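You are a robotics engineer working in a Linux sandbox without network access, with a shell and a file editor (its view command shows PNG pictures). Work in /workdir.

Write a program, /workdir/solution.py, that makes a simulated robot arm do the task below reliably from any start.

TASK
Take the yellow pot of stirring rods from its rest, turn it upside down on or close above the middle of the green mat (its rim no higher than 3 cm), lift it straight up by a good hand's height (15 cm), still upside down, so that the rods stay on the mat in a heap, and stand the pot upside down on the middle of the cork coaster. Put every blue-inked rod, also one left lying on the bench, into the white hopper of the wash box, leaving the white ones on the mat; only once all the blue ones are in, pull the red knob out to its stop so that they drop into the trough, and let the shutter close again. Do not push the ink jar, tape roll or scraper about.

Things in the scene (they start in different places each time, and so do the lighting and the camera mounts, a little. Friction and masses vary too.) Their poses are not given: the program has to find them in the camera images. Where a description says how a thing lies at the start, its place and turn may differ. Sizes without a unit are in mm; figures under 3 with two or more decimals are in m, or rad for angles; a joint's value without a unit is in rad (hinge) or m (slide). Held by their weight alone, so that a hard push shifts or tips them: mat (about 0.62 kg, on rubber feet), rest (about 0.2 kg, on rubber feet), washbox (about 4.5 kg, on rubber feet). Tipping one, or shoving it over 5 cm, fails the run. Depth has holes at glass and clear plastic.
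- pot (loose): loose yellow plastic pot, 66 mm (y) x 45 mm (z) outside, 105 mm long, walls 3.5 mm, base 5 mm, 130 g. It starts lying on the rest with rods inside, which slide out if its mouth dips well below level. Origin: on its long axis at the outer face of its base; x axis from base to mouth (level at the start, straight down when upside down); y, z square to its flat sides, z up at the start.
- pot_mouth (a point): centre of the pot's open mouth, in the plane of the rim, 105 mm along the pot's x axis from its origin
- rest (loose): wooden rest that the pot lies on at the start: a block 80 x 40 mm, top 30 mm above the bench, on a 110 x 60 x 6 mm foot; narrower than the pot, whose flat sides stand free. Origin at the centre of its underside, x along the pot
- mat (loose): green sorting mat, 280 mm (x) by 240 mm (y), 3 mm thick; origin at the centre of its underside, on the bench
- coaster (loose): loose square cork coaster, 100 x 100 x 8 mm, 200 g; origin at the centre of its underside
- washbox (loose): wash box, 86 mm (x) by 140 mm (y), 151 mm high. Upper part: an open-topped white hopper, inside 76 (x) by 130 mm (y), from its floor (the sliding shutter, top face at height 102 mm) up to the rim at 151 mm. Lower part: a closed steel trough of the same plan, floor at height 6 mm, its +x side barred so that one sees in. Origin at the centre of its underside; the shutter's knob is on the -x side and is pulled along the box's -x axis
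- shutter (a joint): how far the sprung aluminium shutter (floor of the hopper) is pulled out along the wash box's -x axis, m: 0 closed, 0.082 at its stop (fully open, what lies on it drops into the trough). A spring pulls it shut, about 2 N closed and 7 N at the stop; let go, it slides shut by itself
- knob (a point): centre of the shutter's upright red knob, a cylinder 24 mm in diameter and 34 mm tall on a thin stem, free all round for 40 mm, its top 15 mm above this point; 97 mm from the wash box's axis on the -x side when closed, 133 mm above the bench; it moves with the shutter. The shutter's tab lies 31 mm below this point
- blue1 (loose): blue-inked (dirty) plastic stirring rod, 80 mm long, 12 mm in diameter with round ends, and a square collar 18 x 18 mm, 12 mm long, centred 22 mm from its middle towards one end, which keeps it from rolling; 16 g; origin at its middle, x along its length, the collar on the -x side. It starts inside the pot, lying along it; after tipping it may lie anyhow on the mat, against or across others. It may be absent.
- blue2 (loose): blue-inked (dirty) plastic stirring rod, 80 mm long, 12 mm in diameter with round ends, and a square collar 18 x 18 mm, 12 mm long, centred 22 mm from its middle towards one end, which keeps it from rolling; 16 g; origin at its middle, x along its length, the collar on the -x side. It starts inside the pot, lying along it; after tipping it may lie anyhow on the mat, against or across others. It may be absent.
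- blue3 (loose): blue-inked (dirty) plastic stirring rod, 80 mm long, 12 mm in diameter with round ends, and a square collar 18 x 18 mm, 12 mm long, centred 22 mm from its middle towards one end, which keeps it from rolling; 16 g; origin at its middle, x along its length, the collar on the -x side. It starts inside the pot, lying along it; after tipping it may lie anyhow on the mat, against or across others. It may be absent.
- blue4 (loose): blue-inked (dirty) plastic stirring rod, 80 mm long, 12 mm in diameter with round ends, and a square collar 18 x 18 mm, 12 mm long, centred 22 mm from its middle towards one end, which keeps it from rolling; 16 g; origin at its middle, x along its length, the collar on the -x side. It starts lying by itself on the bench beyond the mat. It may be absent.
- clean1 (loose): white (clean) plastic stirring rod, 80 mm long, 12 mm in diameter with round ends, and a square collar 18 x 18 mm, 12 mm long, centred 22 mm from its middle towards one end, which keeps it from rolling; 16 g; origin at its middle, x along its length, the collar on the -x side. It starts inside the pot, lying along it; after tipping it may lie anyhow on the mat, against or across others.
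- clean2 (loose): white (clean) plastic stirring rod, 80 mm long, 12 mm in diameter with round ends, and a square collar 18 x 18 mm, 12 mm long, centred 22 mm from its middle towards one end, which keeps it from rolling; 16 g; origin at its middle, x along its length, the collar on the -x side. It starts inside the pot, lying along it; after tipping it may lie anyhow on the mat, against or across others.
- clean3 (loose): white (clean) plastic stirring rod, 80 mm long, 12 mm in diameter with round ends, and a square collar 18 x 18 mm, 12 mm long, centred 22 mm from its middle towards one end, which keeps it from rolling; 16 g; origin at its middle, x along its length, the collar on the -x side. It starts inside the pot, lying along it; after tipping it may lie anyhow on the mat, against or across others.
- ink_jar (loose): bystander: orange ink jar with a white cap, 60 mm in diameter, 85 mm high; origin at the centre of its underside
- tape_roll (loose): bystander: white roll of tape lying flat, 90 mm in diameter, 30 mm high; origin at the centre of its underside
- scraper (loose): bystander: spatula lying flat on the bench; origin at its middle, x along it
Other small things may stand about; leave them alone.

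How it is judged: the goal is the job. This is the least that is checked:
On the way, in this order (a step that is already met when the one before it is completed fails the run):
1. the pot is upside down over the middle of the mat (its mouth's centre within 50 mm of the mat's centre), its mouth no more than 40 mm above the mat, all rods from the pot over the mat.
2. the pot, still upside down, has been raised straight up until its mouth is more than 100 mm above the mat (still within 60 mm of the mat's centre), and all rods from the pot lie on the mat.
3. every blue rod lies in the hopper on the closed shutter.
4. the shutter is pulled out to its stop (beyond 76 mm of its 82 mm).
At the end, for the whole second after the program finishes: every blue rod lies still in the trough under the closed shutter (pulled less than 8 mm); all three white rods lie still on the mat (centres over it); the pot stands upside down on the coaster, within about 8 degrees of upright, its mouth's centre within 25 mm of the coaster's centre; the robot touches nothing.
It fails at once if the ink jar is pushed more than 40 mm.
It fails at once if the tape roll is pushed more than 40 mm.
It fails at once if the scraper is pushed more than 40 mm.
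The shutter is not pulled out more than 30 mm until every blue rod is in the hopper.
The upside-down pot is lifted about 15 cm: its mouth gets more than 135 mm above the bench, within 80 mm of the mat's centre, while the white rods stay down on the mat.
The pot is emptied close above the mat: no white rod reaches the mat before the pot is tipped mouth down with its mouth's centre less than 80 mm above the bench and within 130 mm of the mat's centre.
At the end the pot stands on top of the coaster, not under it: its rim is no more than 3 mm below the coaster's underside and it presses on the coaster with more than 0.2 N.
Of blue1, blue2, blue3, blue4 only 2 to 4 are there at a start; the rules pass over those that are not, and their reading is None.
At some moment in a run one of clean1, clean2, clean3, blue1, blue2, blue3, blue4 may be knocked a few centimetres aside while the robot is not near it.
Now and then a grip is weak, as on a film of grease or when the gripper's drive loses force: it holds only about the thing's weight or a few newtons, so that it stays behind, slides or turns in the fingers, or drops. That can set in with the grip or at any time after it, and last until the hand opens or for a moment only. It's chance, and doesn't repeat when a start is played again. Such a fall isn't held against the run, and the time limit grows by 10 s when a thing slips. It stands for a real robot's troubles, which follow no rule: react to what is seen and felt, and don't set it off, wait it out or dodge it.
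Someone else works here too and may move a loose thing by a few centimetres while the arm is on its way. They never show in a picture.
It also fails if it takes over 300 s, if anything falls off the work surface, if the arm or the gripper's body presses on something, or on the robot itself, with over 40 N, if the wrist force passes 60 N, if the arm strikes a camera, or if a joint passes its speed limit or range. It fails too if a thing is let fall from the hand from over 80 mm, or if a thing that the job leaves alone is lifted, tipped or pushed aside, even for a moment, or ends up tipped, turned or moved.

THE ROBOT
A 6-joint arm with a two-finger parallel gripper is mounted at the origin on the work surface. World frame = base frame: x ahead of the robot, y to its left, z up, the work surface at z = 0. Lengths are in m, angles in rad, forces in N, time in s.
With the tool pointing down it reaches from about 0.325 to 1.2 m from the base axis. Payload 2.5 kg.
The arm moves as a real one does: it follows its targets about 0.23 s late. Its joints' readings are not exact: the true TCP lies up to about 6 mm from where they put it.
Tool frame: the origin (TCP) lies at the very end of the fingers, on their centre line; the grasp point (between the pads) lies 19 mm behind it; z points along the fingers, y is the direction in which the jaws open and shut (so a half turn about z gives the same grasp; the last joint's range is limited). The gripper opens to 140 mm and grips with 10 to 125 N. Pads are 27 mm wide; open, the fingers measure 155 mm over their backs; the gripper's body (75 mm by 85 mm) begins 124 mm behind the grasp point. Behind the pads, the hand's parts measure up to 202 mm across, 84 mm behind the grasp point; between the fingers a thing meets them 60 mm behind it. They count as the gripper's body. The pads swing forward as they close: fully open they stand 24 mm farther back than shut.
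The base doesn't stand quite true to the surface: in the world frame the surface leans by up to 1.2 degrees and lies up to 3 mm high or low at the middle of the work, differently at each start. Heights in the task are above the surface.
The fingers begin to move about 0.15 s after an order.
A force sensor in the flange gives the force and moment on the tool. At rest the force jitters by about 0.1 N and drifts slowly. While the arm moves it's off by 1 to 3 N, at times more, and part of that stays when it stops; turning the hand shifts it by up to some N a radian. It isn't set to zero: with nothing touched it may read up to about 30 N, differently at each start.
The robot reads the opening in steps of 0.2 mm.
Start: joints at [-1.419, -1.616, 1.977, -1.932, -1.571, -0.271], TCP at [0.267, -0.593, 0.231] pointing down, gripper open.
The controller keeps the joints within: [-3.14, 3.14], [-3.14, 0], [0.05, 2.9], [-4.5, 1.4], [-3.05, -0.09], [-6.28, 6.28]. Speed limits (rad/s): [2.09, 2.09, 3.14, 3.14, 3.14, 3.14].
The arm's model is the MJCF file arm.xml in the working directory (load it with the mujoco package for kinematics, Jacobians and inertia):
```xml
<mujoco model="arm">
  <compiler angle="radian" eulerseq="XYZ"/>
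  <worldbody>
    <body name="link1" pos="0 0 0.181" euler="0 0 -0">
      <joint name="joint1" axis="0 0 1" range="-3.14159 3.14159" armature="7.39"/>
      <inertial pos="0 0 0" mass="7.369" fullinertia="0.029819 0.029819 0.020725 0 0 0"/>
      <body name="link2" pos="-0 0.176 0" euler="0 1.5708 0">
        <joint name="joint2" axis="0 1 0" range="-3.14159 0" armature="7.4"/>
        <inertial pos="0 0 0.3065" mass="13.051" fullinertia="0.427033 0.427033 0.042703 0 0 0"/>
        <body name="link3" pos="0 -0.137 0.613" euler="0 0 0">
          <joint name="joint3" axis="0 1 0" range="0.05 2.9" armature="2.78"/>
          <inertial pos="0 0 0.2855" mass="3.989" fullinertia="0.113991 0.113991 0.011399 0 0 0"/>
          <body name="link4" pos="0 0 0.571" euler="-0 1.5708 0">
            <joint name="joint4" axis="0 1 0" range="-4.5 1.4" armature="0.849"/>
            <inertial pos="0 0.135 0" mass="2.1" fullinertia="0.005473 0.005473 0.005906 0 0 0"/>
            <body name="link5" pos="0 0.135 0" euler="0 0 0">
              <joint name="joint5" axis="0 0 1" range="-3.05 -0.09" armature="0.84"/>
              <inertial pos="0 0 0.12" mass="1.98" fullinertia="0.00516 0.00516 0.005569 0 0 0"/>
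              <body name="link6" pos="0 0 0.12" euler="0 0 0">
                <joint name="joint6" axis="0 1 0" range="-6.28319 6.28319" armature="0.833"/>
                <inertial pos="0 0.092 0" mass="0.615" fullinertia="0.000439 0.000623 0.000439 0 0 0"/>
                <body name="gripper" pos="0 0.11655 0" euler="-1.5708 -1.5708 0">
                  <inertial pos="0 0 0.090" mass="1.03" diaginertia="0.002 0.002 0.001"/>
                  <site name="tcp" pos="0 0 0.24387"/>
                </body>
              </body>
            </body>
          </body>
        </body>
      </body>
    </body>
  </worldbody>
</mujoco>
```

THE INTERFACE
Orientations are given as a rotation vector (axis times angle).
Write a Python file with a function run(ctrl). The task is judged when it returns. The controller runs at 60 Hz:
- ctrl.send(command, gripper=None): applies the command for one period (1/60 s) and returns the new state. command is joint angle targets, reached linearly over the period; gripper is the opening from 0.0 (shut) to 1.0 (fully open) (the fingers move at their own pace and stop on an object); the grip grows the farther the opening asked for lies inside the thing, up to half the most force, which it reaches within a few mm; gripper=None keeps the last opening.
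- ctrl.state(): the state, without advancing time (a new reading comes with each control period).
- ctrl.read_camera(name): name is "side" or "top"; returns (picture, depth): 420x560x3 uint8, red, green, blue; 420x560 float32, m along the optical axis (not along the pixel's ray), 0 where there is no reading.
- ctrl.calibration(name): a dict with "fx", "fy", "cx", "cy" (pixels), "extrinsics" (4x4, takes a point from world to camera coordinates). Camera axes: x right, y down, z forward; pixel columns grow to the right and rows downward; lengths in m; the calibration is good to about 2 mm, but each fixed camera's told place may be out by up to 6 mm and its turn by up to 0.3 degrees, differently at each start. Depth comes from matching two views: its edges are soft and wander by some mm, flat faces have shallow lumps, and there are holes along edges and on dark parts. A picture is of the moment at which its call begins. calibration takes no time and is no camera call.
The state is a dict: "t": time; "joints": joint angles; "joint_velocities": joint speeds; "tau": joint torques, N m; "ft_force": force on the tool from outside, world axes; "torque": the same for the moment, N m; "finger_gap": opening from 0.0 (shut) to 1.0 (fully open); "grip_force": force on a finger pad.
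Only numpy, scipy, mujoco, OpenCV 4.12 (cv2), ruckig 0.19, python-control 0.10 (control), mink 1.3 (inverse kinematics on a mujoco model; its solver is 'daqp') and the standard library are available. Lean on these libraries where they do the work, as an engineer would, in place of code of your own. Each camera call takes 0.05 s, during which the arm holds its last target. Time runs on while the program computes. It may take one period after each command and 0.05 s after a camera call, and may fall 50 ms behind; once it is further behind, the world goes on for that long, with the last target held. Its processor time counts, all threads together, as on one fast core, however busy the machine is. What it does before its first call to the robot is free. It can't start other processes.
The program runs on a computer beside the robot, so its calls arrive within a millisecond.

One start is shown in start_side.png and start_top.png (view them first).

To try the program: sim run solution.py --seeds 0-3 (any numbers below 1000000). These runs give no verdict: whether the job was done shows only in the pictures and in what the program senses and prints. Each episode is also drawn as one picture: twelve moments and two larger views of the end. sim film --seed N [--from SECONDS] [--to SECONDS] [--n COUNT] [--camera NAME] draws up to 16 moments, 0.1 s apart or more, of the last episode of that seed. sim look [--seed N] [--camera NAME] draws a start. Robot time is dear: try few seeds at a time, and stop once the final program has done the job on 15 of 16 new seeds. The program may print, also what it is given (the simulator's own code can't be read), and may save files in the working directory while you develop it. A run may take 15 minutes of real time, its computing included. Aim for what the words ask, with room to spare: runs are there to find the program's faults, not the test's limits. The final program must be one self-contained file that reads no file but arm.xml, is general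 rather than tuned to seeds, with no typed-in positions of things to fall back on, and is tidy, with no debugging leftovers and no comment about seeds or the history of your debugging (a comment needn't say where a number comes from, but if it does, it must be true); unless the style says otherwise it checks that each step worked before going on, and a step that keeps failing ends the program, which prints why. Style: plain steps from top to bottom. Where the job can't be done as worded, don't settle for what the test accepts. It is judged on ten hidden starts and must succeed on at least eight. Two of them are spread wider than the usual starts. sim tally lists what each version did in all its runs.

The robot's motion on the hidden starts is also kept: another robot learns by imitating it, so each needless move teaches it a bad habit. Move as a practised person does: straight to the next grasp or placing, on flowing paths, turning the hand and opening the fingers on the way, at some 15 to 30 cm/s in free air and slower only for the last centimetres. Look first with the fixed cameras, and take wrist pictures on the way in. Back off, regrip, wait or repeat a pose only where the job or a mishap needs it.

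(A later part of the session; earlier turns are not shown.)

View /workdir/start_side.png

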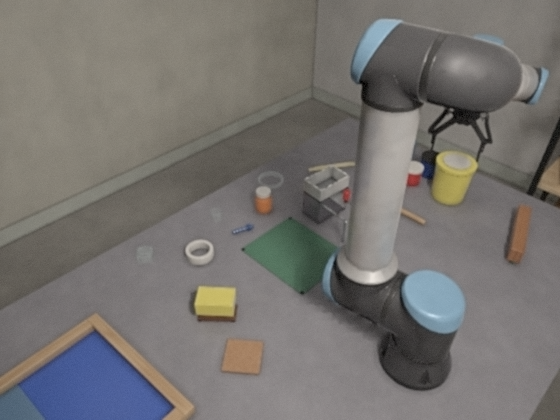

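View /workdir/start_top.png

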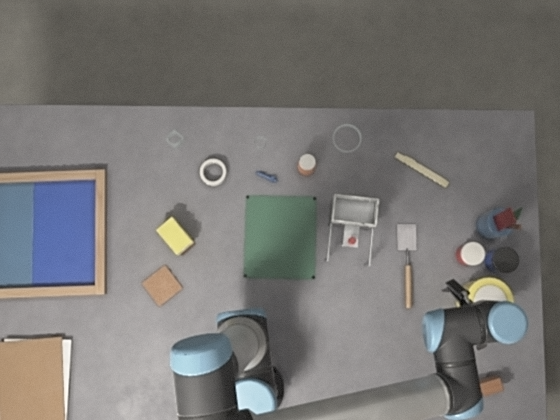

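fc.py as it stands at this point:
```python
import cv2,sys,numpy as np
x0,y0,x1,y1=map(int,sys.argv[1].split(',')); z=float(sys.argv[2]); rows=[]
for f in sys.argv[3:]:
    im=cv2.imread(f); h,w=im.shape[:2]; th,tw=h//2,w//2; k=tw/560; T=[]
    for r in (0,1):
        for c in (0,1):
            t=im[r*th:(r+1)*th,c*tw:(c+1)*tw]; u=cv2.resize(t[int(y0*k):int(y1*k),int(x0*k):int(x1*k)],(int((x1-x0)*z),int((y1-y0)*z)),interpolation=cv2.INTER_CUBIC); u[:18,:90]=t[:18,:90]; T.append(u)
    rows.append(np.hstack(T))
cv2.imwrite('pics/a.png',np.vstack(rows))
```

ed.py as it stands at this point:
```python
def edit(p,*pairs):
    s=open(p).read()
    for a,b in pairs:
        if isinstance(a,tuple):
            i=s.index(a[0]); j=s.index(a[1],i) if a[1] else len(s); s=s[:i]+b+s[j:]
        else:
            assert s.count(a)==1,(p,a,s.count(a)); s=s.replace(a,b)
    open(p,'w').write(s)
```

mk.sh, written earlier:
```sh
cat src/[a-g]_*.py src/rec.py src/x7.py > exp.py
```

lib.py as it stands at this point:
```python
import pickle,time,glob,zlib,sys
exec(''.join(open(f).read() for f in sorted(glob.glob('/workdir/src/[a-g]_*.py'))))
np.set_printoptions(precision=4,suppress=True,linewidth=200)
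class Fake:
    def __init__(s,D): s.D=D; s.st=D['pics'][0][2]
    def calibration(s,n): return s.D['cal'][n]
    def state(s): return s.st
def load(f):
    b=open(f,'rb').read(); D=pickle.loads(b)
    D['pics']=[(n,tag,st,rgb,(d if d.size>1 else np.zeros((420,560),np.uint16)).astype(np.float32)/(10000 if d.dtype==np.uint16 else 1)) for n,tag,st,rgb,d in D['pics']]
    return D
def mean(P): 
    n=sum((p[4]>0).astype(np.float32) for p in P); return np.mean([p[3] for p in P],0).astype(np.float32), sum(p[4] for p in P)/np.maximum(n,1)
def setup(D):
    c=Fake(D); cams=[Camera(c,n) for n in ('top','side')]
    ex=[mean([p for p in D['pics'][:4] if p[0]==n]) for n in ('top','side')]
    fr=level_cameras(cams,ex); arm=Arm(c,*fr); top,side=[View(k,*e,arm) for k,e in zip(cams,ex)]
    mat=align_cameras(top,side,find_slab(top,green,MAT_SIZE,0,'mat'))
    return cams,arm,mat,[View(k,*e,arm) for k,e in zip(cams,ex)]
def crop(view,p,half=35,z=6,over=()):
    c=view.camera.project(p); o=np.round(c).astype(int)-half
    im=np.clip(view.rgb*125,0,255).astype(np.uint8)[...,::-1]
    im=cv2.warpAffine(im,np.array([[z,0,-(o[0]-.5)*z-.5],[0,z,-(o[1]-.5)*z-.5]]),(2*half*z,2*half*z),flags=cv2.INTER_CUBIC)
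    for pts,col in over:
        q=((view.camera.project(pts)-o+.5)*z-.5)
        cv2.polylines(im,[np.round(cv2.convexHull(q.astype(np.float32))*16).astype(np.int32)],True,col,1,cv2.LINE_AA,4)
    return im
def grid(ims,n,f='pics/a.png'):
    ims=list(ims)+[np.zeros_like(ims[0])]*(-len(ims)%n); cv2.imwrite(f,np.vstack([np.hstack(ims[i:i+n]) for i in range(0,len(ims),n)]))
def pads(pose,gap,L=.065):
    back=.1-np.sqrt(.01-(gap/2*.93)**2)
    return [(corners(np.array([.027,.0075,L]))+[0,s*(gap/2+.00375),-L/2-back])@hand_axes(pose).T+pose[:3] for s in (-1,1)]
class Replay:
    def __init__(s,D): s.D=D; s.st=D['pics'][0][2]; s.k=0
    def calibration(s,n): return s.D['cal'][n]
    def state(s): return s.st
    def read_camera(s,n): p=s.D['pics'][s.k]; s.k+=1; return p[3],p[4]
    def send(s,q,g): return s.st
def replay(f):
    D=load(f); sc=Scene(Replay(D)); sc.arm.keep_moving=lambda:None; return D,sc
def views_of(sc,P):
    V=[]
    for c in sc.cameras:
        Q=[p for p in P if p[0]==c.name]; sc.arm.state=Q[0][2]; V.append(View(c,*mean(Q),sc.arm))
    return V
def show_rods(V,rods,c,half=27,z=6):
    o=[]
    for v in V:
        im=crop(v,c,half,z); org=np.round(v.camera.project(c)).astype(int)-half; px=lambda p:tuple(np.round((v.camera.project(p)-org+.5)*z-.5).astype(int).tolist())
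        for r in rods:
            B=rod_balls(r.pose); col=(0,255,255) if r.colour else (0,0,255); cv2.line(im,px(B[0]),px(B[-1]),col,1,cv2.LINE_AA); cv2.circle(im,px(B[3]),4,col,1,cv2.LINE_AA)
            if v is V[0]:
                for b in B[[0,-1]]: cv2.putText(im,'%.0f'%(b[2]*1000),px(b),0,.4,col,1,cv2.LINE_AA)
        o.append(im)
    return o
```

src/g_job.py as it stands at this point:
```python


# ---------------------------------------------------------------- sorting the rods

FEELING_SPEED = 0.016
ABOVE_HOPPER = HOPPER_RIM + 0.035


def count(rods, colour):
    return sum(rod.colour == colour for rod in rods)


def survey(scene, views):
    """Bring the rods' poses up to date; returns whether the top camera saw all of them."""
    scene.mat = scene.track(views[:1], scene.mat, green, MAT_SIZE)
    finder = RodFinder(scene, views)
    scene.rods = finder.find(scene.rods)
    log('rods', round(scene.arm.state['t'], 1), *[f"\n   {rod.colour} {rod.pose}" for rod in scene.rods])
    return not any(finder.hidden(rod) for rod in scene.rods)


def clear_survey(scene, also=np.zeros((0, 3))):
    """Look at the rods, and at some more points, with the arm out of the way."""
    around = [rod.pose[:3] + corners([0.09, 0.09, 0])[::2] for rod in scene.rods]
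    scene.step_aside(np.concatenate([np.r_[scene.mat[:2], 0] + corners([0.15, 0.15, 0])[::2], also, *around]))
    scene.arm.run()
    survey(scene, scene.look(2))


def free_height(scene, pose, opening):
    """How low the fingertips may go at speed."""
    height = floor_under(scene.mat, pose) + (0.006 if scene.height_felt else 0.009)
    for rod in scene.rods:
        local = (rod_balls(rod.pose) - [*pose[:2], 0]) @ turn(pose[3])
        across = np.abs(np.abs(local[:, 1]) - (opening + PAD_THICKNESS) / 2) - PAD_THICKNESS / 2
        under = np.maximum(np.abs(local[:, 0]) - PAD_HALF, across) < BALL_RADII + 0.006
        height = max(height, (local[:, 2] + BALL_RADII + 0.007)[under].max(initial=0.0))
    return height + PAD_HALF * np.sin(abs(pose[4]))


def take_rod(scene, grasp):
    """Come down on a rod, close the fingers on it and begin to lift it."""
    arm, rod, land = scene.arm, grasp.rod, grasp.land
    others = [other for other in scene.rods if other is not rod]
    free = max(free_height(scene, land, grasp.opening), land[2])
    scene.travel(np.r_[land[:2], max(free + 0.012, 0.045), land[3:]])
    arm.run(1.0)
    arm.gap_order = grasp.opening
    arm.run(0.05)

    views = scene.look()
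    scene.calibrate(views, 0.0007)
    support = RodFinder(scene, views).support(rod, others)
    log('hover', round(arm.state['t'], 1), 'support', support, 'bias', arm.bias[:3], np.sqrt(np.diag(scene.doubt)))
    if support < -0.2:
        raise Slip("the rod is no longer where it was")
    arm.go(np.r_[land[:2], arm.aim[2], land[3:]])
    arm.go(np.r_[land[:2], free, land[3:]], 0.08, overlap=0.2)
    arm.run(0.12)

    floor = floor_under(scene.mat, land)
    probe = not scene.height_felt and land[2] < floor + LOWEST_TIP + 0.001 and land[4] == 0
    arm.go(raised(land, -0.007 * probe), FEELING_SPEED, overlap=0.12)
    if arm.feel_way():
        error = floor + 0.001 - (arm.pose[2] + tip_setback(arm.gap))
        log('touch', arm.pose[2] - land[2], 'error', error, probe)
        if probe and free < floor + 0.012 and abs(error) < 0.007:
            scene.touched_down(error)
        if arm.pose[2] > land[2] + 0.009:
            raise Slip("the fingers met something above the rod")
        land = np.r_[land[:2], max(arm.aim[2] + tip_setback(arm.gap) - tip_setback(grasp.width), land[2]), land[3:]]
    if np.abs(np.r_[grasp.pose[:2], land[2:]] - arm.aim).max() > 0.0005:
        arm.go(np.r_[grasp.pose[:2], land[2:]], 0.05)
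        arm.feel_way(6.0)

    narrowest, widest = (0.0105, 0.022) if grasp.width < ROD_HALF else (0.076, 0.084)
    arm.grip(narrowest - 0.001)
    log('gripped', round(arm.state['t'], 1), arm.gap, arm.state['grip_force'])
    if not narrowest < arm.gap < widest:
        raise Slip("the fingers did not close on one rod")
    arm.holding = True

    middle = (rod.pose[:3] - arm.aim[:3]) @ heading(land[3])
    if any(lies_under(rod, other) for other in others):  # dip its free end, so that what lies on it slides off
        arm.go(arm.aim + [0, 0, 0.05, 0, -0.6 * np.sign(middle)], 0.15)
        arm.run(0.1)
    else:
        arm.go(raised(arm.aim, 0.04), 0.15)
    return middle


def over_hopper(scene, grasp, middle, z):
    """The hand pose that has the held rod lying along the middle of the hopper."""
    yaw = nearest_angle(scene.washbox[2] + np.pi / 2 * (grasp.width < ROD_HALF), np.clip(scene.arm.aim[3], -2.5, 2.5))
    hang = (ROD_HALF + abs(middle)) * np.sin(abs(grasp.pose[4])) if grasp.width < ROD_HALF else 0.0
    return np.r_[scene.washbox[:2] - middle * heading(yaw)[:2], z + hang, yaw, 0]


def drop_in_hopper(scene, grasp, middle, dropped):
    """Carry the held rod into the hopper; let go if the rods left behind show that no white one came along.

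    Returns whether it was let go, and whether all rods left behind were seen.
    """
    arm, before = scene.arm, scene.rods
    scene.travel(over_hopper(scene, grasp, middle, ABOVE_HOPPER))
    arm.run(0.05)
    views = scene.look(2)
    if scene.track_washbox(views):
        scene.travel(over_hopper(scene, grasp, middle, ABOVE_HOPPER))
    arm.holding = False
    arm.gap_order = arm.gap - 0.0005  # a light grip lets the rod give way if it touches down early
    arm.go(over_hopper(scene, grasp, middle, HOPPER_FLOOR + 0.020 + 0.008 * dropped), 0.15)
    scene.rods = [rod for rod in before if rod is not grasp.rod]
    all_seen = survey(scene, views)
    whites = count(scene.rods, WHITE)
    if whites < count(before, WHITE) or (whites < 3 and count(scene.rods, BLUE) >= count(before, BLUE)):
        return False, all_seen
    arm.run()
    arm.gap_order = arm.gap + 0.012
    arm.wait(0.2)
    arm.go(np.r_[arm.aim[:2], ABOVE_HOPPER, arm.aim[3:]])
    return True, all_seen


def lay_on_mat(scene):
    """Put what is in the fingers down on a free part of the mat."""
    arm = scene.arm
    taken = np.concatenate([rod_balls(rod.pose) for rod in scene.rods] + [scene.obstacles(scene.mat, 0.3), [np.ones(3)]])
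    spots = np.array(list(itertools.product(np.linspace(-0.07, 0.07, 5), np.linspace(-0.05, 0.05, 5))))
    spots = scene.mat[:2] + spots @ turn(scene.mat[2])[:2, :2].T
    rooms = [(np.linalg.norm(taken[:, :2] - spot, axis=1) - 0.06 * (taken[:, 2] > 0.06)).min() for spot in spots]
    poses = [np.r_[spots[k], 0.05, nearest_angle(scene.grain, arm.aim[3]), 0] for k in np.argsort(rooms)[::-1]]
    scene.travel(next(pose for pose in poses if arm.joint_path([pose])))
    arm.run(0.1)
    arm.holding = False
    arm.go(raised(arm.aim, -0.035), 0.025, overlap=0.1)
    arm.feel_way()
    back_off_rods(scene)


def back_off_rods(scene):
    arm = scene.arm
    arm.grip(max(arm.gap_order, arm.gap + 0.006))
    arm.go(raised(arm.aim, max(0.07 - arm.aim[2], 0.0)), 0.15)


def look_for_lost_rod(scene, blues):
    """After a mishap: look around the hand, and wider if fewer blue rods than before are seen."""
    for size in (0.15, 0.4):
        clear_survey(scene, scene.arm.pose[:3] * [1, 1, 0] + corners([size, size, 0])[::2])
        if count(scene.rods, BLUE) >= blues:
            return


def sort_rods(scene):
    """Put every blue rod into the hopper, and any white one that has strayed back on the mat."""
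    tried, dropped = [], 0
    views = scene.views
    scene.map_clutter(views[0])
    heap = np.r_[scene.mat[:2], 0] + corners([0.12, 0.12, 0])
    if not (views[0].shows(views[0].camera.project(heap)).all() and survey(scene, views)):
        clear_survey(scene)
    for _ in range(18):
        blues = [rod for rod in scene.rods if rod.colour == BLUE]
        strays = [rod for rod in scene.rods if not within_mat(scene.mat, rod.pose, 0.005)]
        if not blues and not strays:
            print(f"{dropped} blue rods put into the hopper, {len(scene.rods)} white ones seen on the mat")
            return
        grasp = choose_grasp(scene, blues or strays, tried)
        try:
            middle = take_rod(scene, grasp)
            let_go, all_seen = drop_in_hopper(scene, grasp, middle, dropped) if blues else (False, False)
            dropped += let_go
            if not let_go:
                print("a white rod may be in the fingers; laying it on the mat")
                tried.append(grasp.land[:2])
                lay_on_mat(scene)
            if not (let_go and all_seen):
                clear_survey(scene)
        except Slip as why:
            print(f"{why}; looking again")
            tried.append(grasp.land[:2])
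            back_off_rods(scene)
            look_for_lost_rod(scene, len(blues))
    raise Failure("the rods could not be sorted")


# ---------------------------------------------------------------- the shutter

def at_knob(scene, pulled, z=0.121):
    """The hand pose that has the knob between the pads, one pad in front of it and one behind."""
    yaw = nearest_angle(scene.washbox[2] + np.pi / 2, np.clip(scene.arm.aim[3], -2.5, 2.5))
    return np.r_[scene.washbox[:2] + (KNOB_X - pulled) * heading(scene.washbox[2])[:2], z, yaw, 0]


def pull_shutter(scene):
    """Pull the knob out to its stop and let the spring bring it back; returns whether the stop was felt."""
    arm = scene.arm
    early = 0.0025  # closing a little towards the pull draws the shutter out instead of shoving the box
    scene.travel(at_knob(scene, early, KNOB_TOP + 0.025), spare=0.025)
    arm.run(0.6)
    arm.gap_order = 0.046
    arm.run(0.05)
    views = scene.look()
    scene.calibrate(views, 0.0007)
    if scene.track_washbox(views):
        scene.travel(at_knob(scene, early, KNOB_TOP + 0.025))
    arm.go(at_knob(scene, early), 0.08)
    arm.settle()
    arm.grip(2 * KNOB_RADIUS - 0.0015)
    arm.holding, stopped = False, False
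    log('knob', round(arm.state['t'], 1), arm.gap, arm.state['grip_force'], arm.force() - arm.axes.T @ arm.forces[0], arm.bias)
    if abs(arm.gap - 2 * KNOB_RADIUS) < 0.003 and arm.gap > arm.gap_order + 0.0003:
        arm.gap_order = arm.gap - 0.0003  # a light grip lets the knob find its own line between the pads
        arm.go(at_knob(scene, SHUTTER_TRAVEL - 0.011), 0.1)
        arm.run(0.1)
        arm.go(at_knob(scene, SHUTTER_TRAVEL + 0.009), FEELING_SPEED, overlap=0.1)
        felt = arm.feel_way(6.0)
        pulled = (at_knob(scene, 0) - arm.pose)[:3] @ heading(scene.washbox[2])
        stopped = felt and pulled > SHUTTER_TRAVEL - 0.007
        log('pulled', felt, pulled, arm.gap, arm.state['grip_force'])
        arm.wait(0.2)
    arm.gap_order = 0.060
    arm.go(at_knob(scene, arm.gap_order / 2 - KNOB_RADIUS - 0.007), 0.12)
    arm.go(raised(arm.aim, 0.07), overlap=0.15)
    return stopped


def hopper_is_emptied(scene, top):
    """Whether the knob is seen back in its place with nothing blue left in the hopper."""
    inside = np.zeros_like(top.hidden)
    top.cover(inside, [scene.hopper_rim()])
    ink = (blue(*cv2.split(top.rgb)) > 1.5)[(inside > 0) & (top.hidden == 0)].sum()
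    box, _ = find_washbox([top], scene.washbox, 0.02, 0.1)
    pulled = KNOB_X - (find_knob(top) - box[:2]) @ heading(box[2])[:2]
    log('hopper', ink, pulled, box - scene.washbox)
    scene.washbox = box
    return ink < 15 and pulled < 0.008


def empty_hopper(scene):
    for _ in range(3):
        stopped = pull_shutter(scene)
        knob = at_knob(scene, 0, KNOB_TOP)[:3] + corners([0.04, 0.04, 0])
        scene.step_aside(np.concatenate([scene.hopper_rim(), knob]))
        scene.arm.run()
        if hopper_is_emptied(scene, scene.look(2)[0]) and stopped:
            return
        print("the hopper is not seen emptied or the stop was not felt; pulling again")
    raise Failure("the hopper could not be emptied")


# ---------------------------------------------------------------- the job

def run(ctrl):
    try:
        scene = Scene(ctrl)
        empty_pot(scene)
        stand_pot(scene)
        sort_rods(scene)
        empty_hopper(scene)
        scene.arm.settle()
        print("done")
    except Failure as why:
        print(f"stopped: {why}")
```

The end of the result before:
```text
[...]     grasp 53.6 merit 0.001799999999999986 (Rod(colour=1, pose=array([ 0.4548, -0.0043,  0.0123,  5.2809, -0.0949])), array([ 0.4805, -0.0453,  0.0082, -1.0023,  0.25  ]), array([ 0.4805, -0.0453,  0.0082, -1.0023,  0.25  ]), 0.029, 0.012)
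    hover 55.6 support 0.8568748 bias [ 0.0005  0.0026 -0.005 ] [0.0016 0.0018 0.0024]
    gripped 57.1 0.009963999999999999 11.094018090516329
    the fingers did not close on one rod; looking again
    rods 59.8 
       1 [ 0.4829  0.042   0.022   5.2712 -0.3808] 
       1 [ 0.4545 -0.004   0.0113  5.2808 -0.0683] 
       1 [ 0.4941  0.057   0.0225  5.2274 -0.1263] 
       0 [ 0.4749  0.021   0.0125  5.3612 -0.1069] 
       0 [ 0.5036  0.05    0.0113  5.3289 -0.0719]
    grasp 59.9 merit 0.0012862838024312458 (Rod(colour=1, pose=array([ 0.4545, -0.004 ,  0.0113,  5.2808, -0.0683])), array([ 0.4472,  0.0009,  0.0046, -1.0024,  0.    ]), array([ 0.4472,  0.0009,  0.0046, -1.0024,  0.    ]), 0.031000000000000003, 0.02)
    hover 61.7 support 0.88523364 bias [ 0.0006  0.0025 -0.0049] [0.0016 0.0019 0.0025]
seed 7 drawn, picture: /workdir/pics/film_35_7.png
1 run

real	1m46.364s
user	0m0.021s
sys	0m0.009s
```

```bash
cd /workdir; a=$(sim film --seed 7 --from 62.9 --to 64.1 --n 4 --camera side | cut -d' ' -f2); b=$(sim film --seed 7 --from 22.3 --to 23.5 --n 4 --camera side| cut -d' ' -f2); c=$(sim film --seed 7 --from 9.4 --to 10.6 --n 4 --camera side| cut -d' ' -f2); python fc.py 235,215,325,305 5 $c $b $a
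```

View /workdir/pics/a.png

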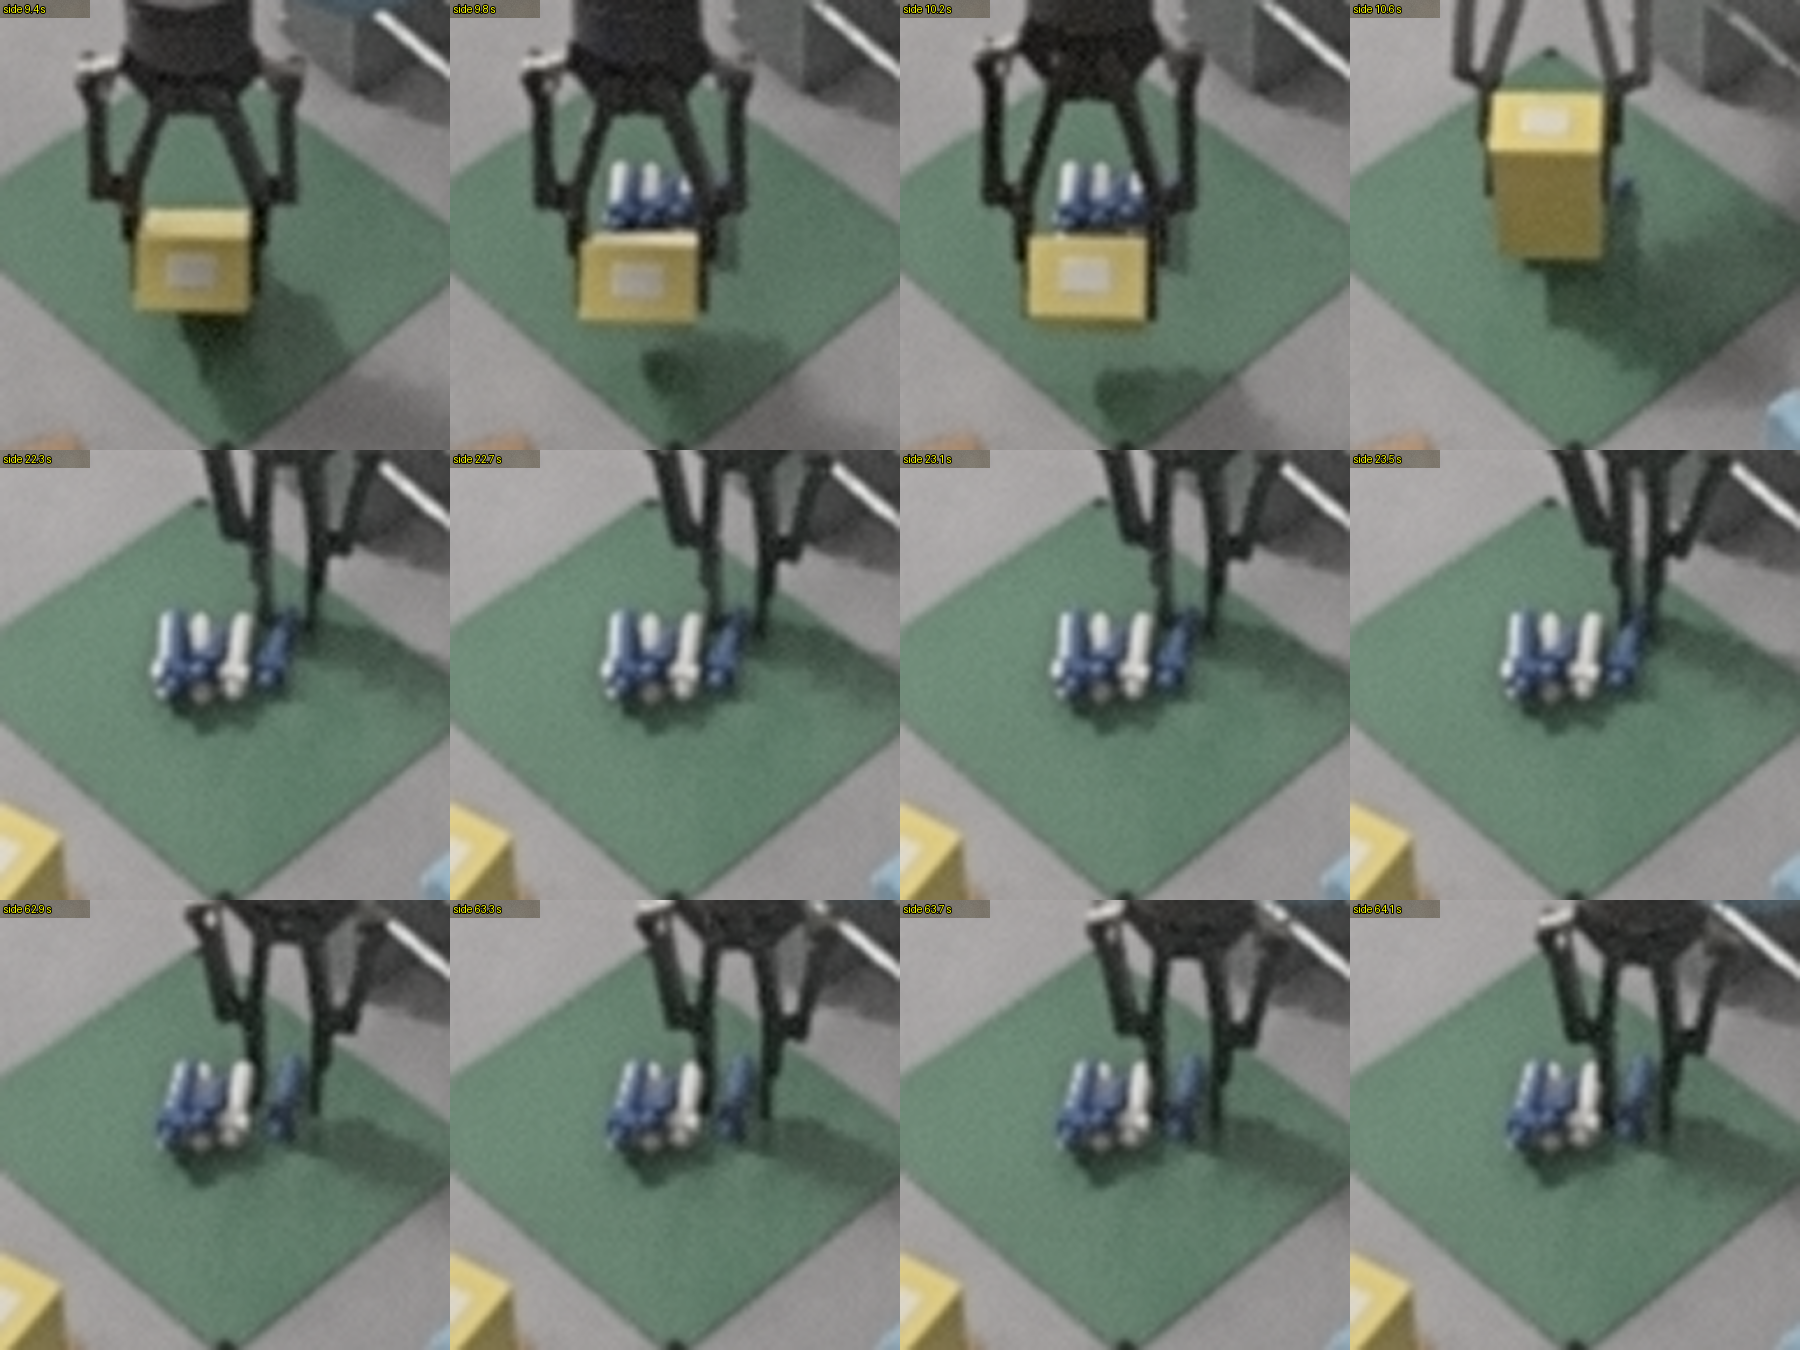

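```bash
cd /workdir; cat > src/rec.py <<'E'

import pickle as _pk, os as _os
class Rec:
    def __init__(s,c,name='x7'):
        s.c=c; s.n=0; cal={n:c.calibration(n) for n in ('top','side')}
        s.key='%d'%(abs(cal['top']['extrinsics'][0,0])*1e6); s.base=f'/workdir/data/{name}_{s.key}'
        s.f=open(s.base+'.log','wb',buffering=0); _pk.dump(('cal',cal),s.f); print('key',s.key)
    def send(s,q,g=None):
        st=s.c.send(q,g); s.f.write(_pk.dumps(('log',(st,np.array(q),g)))); return st
    def state(s): return s.c.state()
    def calibration(s,n): return s.c.calibration(n)
    def note(s,d): s.f.write(_pk.dumps(('notes',d)))
    def read_camera(s,n):
        st=s.c.state(); p=s.c.read_camera(n)
        if s.n%50==0: s.p=open(s.base+'.p%d'%(s.n//50),'wb',buffering=0)
        s.p.write(_pk.dumps((n,'',st,p[0],(np.minimum(p[1],6)*10000).astype(np.uint16) if n=='top' or s.n<4 else np.zeros((1,1),np.uint16)))); s.n+=1; return p
E
cat > src/x7.py <<'E'

_run=run
def run(ctrl):
    np.set_printoptions(precision=4,suppress=True,linewidth=200,legacy='1.25')
    r=Rec(ctrl); look=Scene.look
    def l(s,frames=1):
        k=r.n; v=look(s,frames); r.note(dict(k=(k,r.n),t=s.arm.state['t'],bias=s.arm.bias,mat=s.mat,washbox=s.washbox,pot=s.pot,rods=[tuple(x) for x in s.rods],holding=s.arm.holding,grain=s.grain)); return v
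    Scene.look=l
    _run(r)
E
python - <<'E'
from ed import edit
edit('lib.py',("    b=open(f,'rb').read(); D=pickle.loads(b)\n","""    if f.endswith('.pkl'): D=pickle.load(open(f,'rb'))
    else:
        def items(g):
            h=open(g,'rb')
            while True:
                try: yield pickle.load(h)
                except Exception: return
        D=dict(log=[],notes=[],pics=[])
        for k,v in items(f+'.log'):
            if k=='cal': D[k]=v
            else: D[k].append(v)
        for g in sorted(glob.glob(f+'.p[0-9]')): D['pics']+=list(items(g))
"""))
edit('src/g_job.py',("FEELING_SPEED = 0.016","FEELING_SPEED = 0.011"),
("(0.0105, 0.022) if grasp.width < ROD_HALF else (0.076, 0.084)","(0.0085, 0.020) if grasp.width < ROD_HALF else (0.075, 0.083)"),
("arm.grip(narrowest - 0.001)","arm.grip(narrowest - 0.0008)"),
("< BALL_RADII + 0.006","< BALL_RADII + 0.004"),
("BALL_RADII + 0.007)[under]","BALL_RADII + 0.005)[under]"),
("if probe and free < floor + 0.012 and abs(error) < 0.007:","if probe and abs(error) < 0.005:"),
("arm.grip(2 * KNOB_RADIUS - 0.0015)","arm.grip(2 * KNOB_RADIUS - 0.003)"),
)
E
cat > fp.py <<'E'
from lib import *
import matplotlib; matplotlib.use('Agg'); import matplotlib.pyplot as plt
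fs=sys.argv[1:]; fig,ax=plt.subplots(3*len(fs),1,figsize=(19,6*len(fs)))
for j,f in enumerate(fs):
    D,sc=replay('data/x7_'+f); L=D['log']; T=np.array([s['t'] for s,_,_ in L]); F=np.array([s['ft_force'] for s,_,_ in L]); F-=F[0]
    P=[]
    for s,_,_ in L: sc.arm.state=s; sc.arm.order=P[-1] if P else sc.arm.order; P.append(sc.arm.pose)
    P=np.array(P); a=ax[3*j:]
    a[0].plot(T,F); a[0].set_title(f); a[1].plot(T,[s['grip_force'] for s,_,_ in L],T,[s['finger_gap']*140 for s,_,_ in L]); a[1].set_ylim(0,100)
    a[2].plot(T,P[:,2],T[1:],np.linalg.norm(np.diff(P[:,:3],axis=0),axis=1)/np.diff(T)); a[2].set_ylim(0,.45)
    for b in a[:3]: b.grid(); b.set_xlim(0,T[-1])
plt.tight_layout(); plt.savefig('pics/a.png',dpi=95)
E
rm -f data/x[1-35]_* ; sh mk.sh; time sim run exp.py --seeds 7; python fp.py 29729
```

View /workdir/pics/a.png

```text
seed 7: ran (55.73 s, 0.15 s of it while the program computed)
  peaks (forces smoothed over 0.04 s; joint_speed as a share of its limit): {'wrist_N': 33.82, 'joint_speed': 0.61}; upsets: ['clean3 knocked at 33.3 s']
  printed:
    key 29729
    pot 35.0 [-0.0024 -0.0013  0.0002 -0.0037  0.0001] (0.9484729772004452, 1533.494927828203, 17.330959785770844) bias [-0.0045  0.0023 -0.0042  0.      0.    ] [0.0017 0.0012 0.0022]
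    hold 6.45 Fit(pose=array([-0.0031, -0.0003,  0.0051, -0.0502]), match=0.9456229721341951, agreement=1391.675817559626, gain=28.060708808221456) 36.86876356601715
    tip 0.026037365984045366 -51.21763778277494 [0.4744 0.0472 3.0622]
    hold 8.5167 Fit(pose=array([-0.0035,  0.0014,  0.0042,  0.1401]), match=0.9432830942007132, agreement=799.5033349099535, gain=19.254367333473745) 36.87770426273346
    tipping at 8.5333 [0.4744 0.0472 3.0622]
    hold 11.0833 Fit(pose=array([-0.0062,  0.0035,  0.0028,  0.0136]), match=0.9482401349752555, agreement=1205.0746527542374, gain=108.19232837668076) 36.955395340919495
    lowered True 0.032376943612515495
    stand 0.02581120979521361 8.774765138354581
    hold 14.7833 Fit(pose=array([-0.008 ,  0.0009,  0.0025, -0.0526]), match=0.9386134161824636, agreement=1158.3712294311827, gain=93.727559538446) 36.944923996925354
    stood True -0.0030932606710991767
    stands Fit(pose=array([ 0.4082,  0.2982,  0.061 ,  0.1472, -1.5817]), match=0.935592368260864, agreement=1070.439878011955, gain=47.87403708558387) [0.0018 0.0016] 1
    rods 18.2 
       1 [ 0.4633  0.0297  0.0208  4.8037 -0.2672] 
       1 [ 0.5105  0.0419  0.0192  5.1535 -0.3144] 
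       1 [ 0.4813  0.035   0.0213  4.974  -0.2779] 
       0 [0.5097 0.0553 0.0124 2.3463 0.0289] 
       0 [ 0.4886  0.0379  0.0129  5.3153 -0.1137] 
       0 [0.4714 0.0248 0.0128 1.9719 0.0483]
    grasp 18.2 merit 0.0006000000000000001 (Rod(colour=1, pose=array([ 0.5105,  0.0419,  0.0192,  5.1535, -0.3144])), array([ 0.5327, -0.0051,  0.0048, -1.1296,  0.    ]), array([ 0.5241,  0.0129,  0.0048, -1.1296,  0.    ]), 0.018000000000000002, 0.012)
    hover 20.0 support 0.5903554 bias [-0.0022  0.0028 -0.0052] [0.0016 0.0014 0.0022]
    touch -0.0001936126000863566 error -0.0010033614609612157 True
    gripped 23.6 0.008836 31.536291986703873
    box [ 0.0005 -0.0015 -0.0175] 0.46 0.46
    rods 25.9 
       1 [ 0.4625  0.0296  0.0212  4.8296 -0.2526] 
       1 [ 0.4811  0.0374  0.0211  4.9661 -0.2328] 
       0 [ 0.5061  0.0612  0.0135  5.5972 -0.1211] 
       0 [ 0.4822  0.0514  0.0132  5.3402 -0.1232] 
       0 [0.4707 0.0248 0.0126 1.9879 0.0458]
    grasp 26.6 merit 0.00035999999999999997 (Rod(colour=1, pose=array([ 0.4625,  0.0296,  0.0212,  4.8296, -0.2526])), array([ 0.47  , -0.0339,  0.0058, -1.4536,  0.    ]), array([ 0.4663, -0.0021,  0.0058, -1.4536,  0.    ]), 0.018000000000000002, 0.012)
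    hover 28.8 support 0.6754669 bias [-0.0007  0.0021 -0.0059] [0.001  0.0012 0.0008]
    gripped 31.3 0.007708 0.0
    the fingers did not close on one rod; looking again
    rods 33.4 
       1 [ 0.4543  0.0443  0.0231  5.1315 -0.1239] 
       1 [ 0.4834  0.0387  0.0215  5.1374 -0.2094] 
       0 [ 0.5061  0.061   0.0138  5.5994 -0.1312] 
       0 [0.4832 0.0495 0.0133 8.4381 0.0533] 
       0 [ 0.4586  0.046   0.0117  2.0527 -0.0001]
    grasp 33.4 merit 0.0011044592289430983 (Rod(colour=1, pose=array([ 0.4543,  0.0443,  0.0231,  5.1315, -0.1239])), array([ 0.4355,  0.0841,  0.0209, -1.1516,  0.    ]), array([ 0.4355,  0.0841,  0.0209, -1.1516,  0.    ]), 0.032, 0.02)
    hover 34.5 support 1.0101346 bias [-0.001   0.0017 -0.0059] [0.0011 0.0012 0.0011]
    gripped 36.0 0.009023999999999997 36.029927961717476
    box [ 0.002  -0.001  -0.0075] 0.81 0.81
    rods 37.9 
       1 [ 0.4834  0.0361  0.0198  5.0757 -0.2964] 
       0 [0.4825 0.0511 0.0129 8.4598 0.0466] 
       0 [ 0.4584  0.0488  0.0131  5.2686 -0.1224] 
       0 [ 0.4981  0.0553  0.0124  5.2202 -0.1029]
    rods 39.9 
       1 [ 0.4828  0.0356  0.0207  5.0963 -0.2697] 
       0 [0.4815 0.0513 0.0129 8.4427 0.0414] 
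       0 [ 0.4585  0.0496  0.0134  5.2873 -0.1202] 
       0 [ 0.498   0.0555  0.0125  5.2266 -0.105 ]
    grasp 39.9 merit 0.0030248231792399773 (Rod(colour=1, pose=array([ 0.4828,  0.0356,  0.0207,  5.0963, -0.2697])), array([ 0.4979, -0.0058,  0.0048, -1.1869,  0.    ]), array([ 0.4979, -0.0058,  0.0048, -1.1869,  0.    ]), 0.027000000000000003, 0.012)
    hover 41.6 support 1.0685811 bias [-0.0003  0.0019 -0.0057] [0.0011 0.0013 0.0012]
    gripped 44.0 0.008648 25.195325911045074
    box [ 0.001  -0.001  -0.0075] 0.48 0.48
    rods 46.1 
       0 [ 0.4814  0.0513  0.0135 11.6098 -0.1353] 
       0 [ 0.4583  0.0492  0.0129  5.2519 -0.116 ] 
       0 [ 0.498   0.0557  0.0125  5.2261 -0.1038]
    3 blue rods put into the hopper, 3 white ones seen on the mat
    box [ 0.001  -0.001  -0.0075] 0.86 0.86
    knob 49.5 0.022184 30.90729448653292 [1.9673 0.7559 2.7518] [ 0.0007  0.0023 -0.0056  0.      0.    ]
    pulled True 0.08224761234188584 0.022184 30.48973642056808
    hopper 0 0.00024168095796940625 [0. 0. 0.]
    done
seed 7 drawn, picture: /workdir/pics/film_36_7.png
1 run

real	1m37.663s
user	0m0.018s
sys	0m0.010s
```

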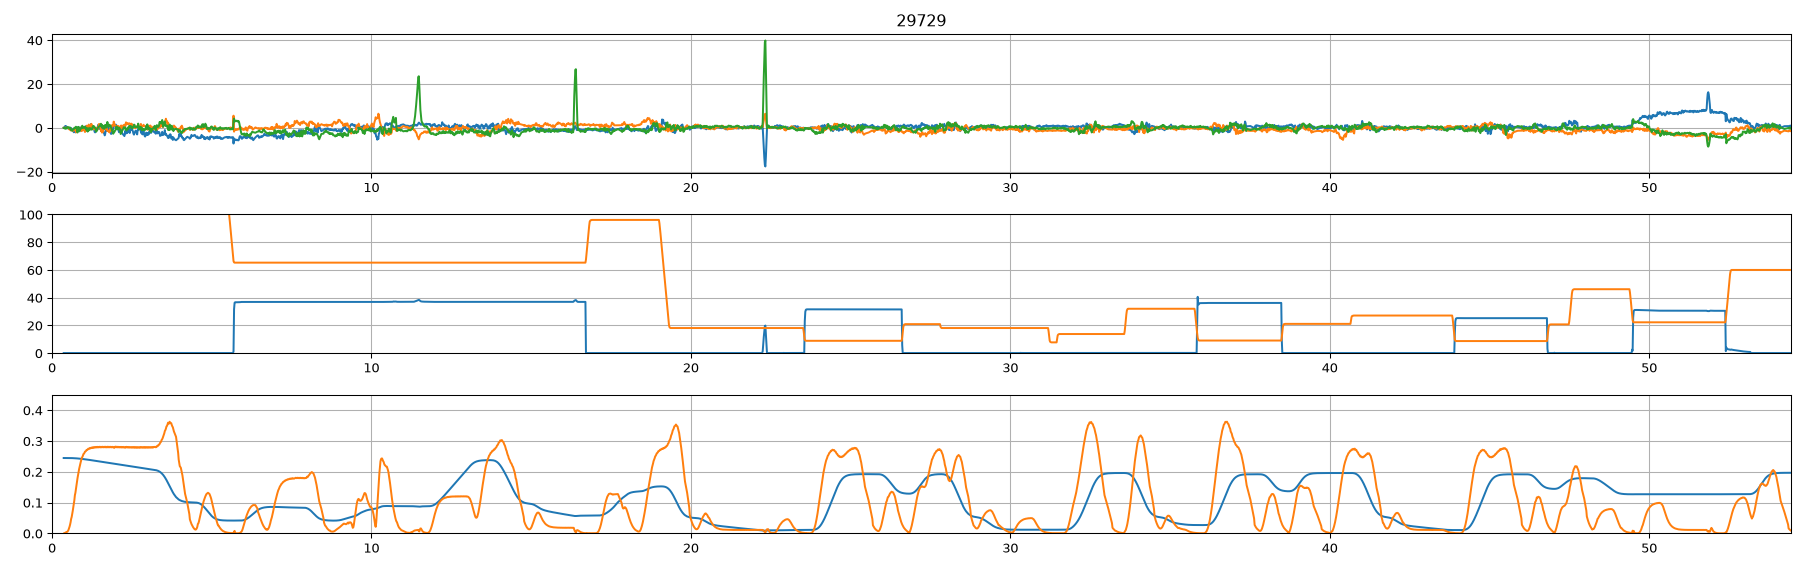

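```bash
cd /workdir; cat > sv.py <<'E'
from lib import *
D,sc=replay('data/x7_'+sys.argv[1]); ims=[]; N=D['notes']
for j,n in enumerate(N):
    a,b=n['k']; nxt=N[min(j+1,len(N)-1)]
    if not nxt['rods'] or (len(sys.argv)>2 and not float(sys.argv[2])<=n['t']<=float(sys.argv[3])): continue
    sc.arm.bias=n['bias']; V=views_of(sc,D['pics'][a:b]); rods=[Rod(*r) for r in nxt['rods']]
    on=[r.pose[:2] for r in rods if within_mat(n['mat'],r.pose)]
    o=show_rods(V,rods,np.r_[np.median(on,0),.01],28,6)
    cv2.putText(o[1],'%.1f'%n['t'],(5,20),0,.7,(255,255,255),2); ims+=o if b-a>2 else o[1:]
grid(ims[:25],5)
E
python sv.py 29729
```

View /workdir/pics/a.png

View /workdir/pics/film_36_7.png

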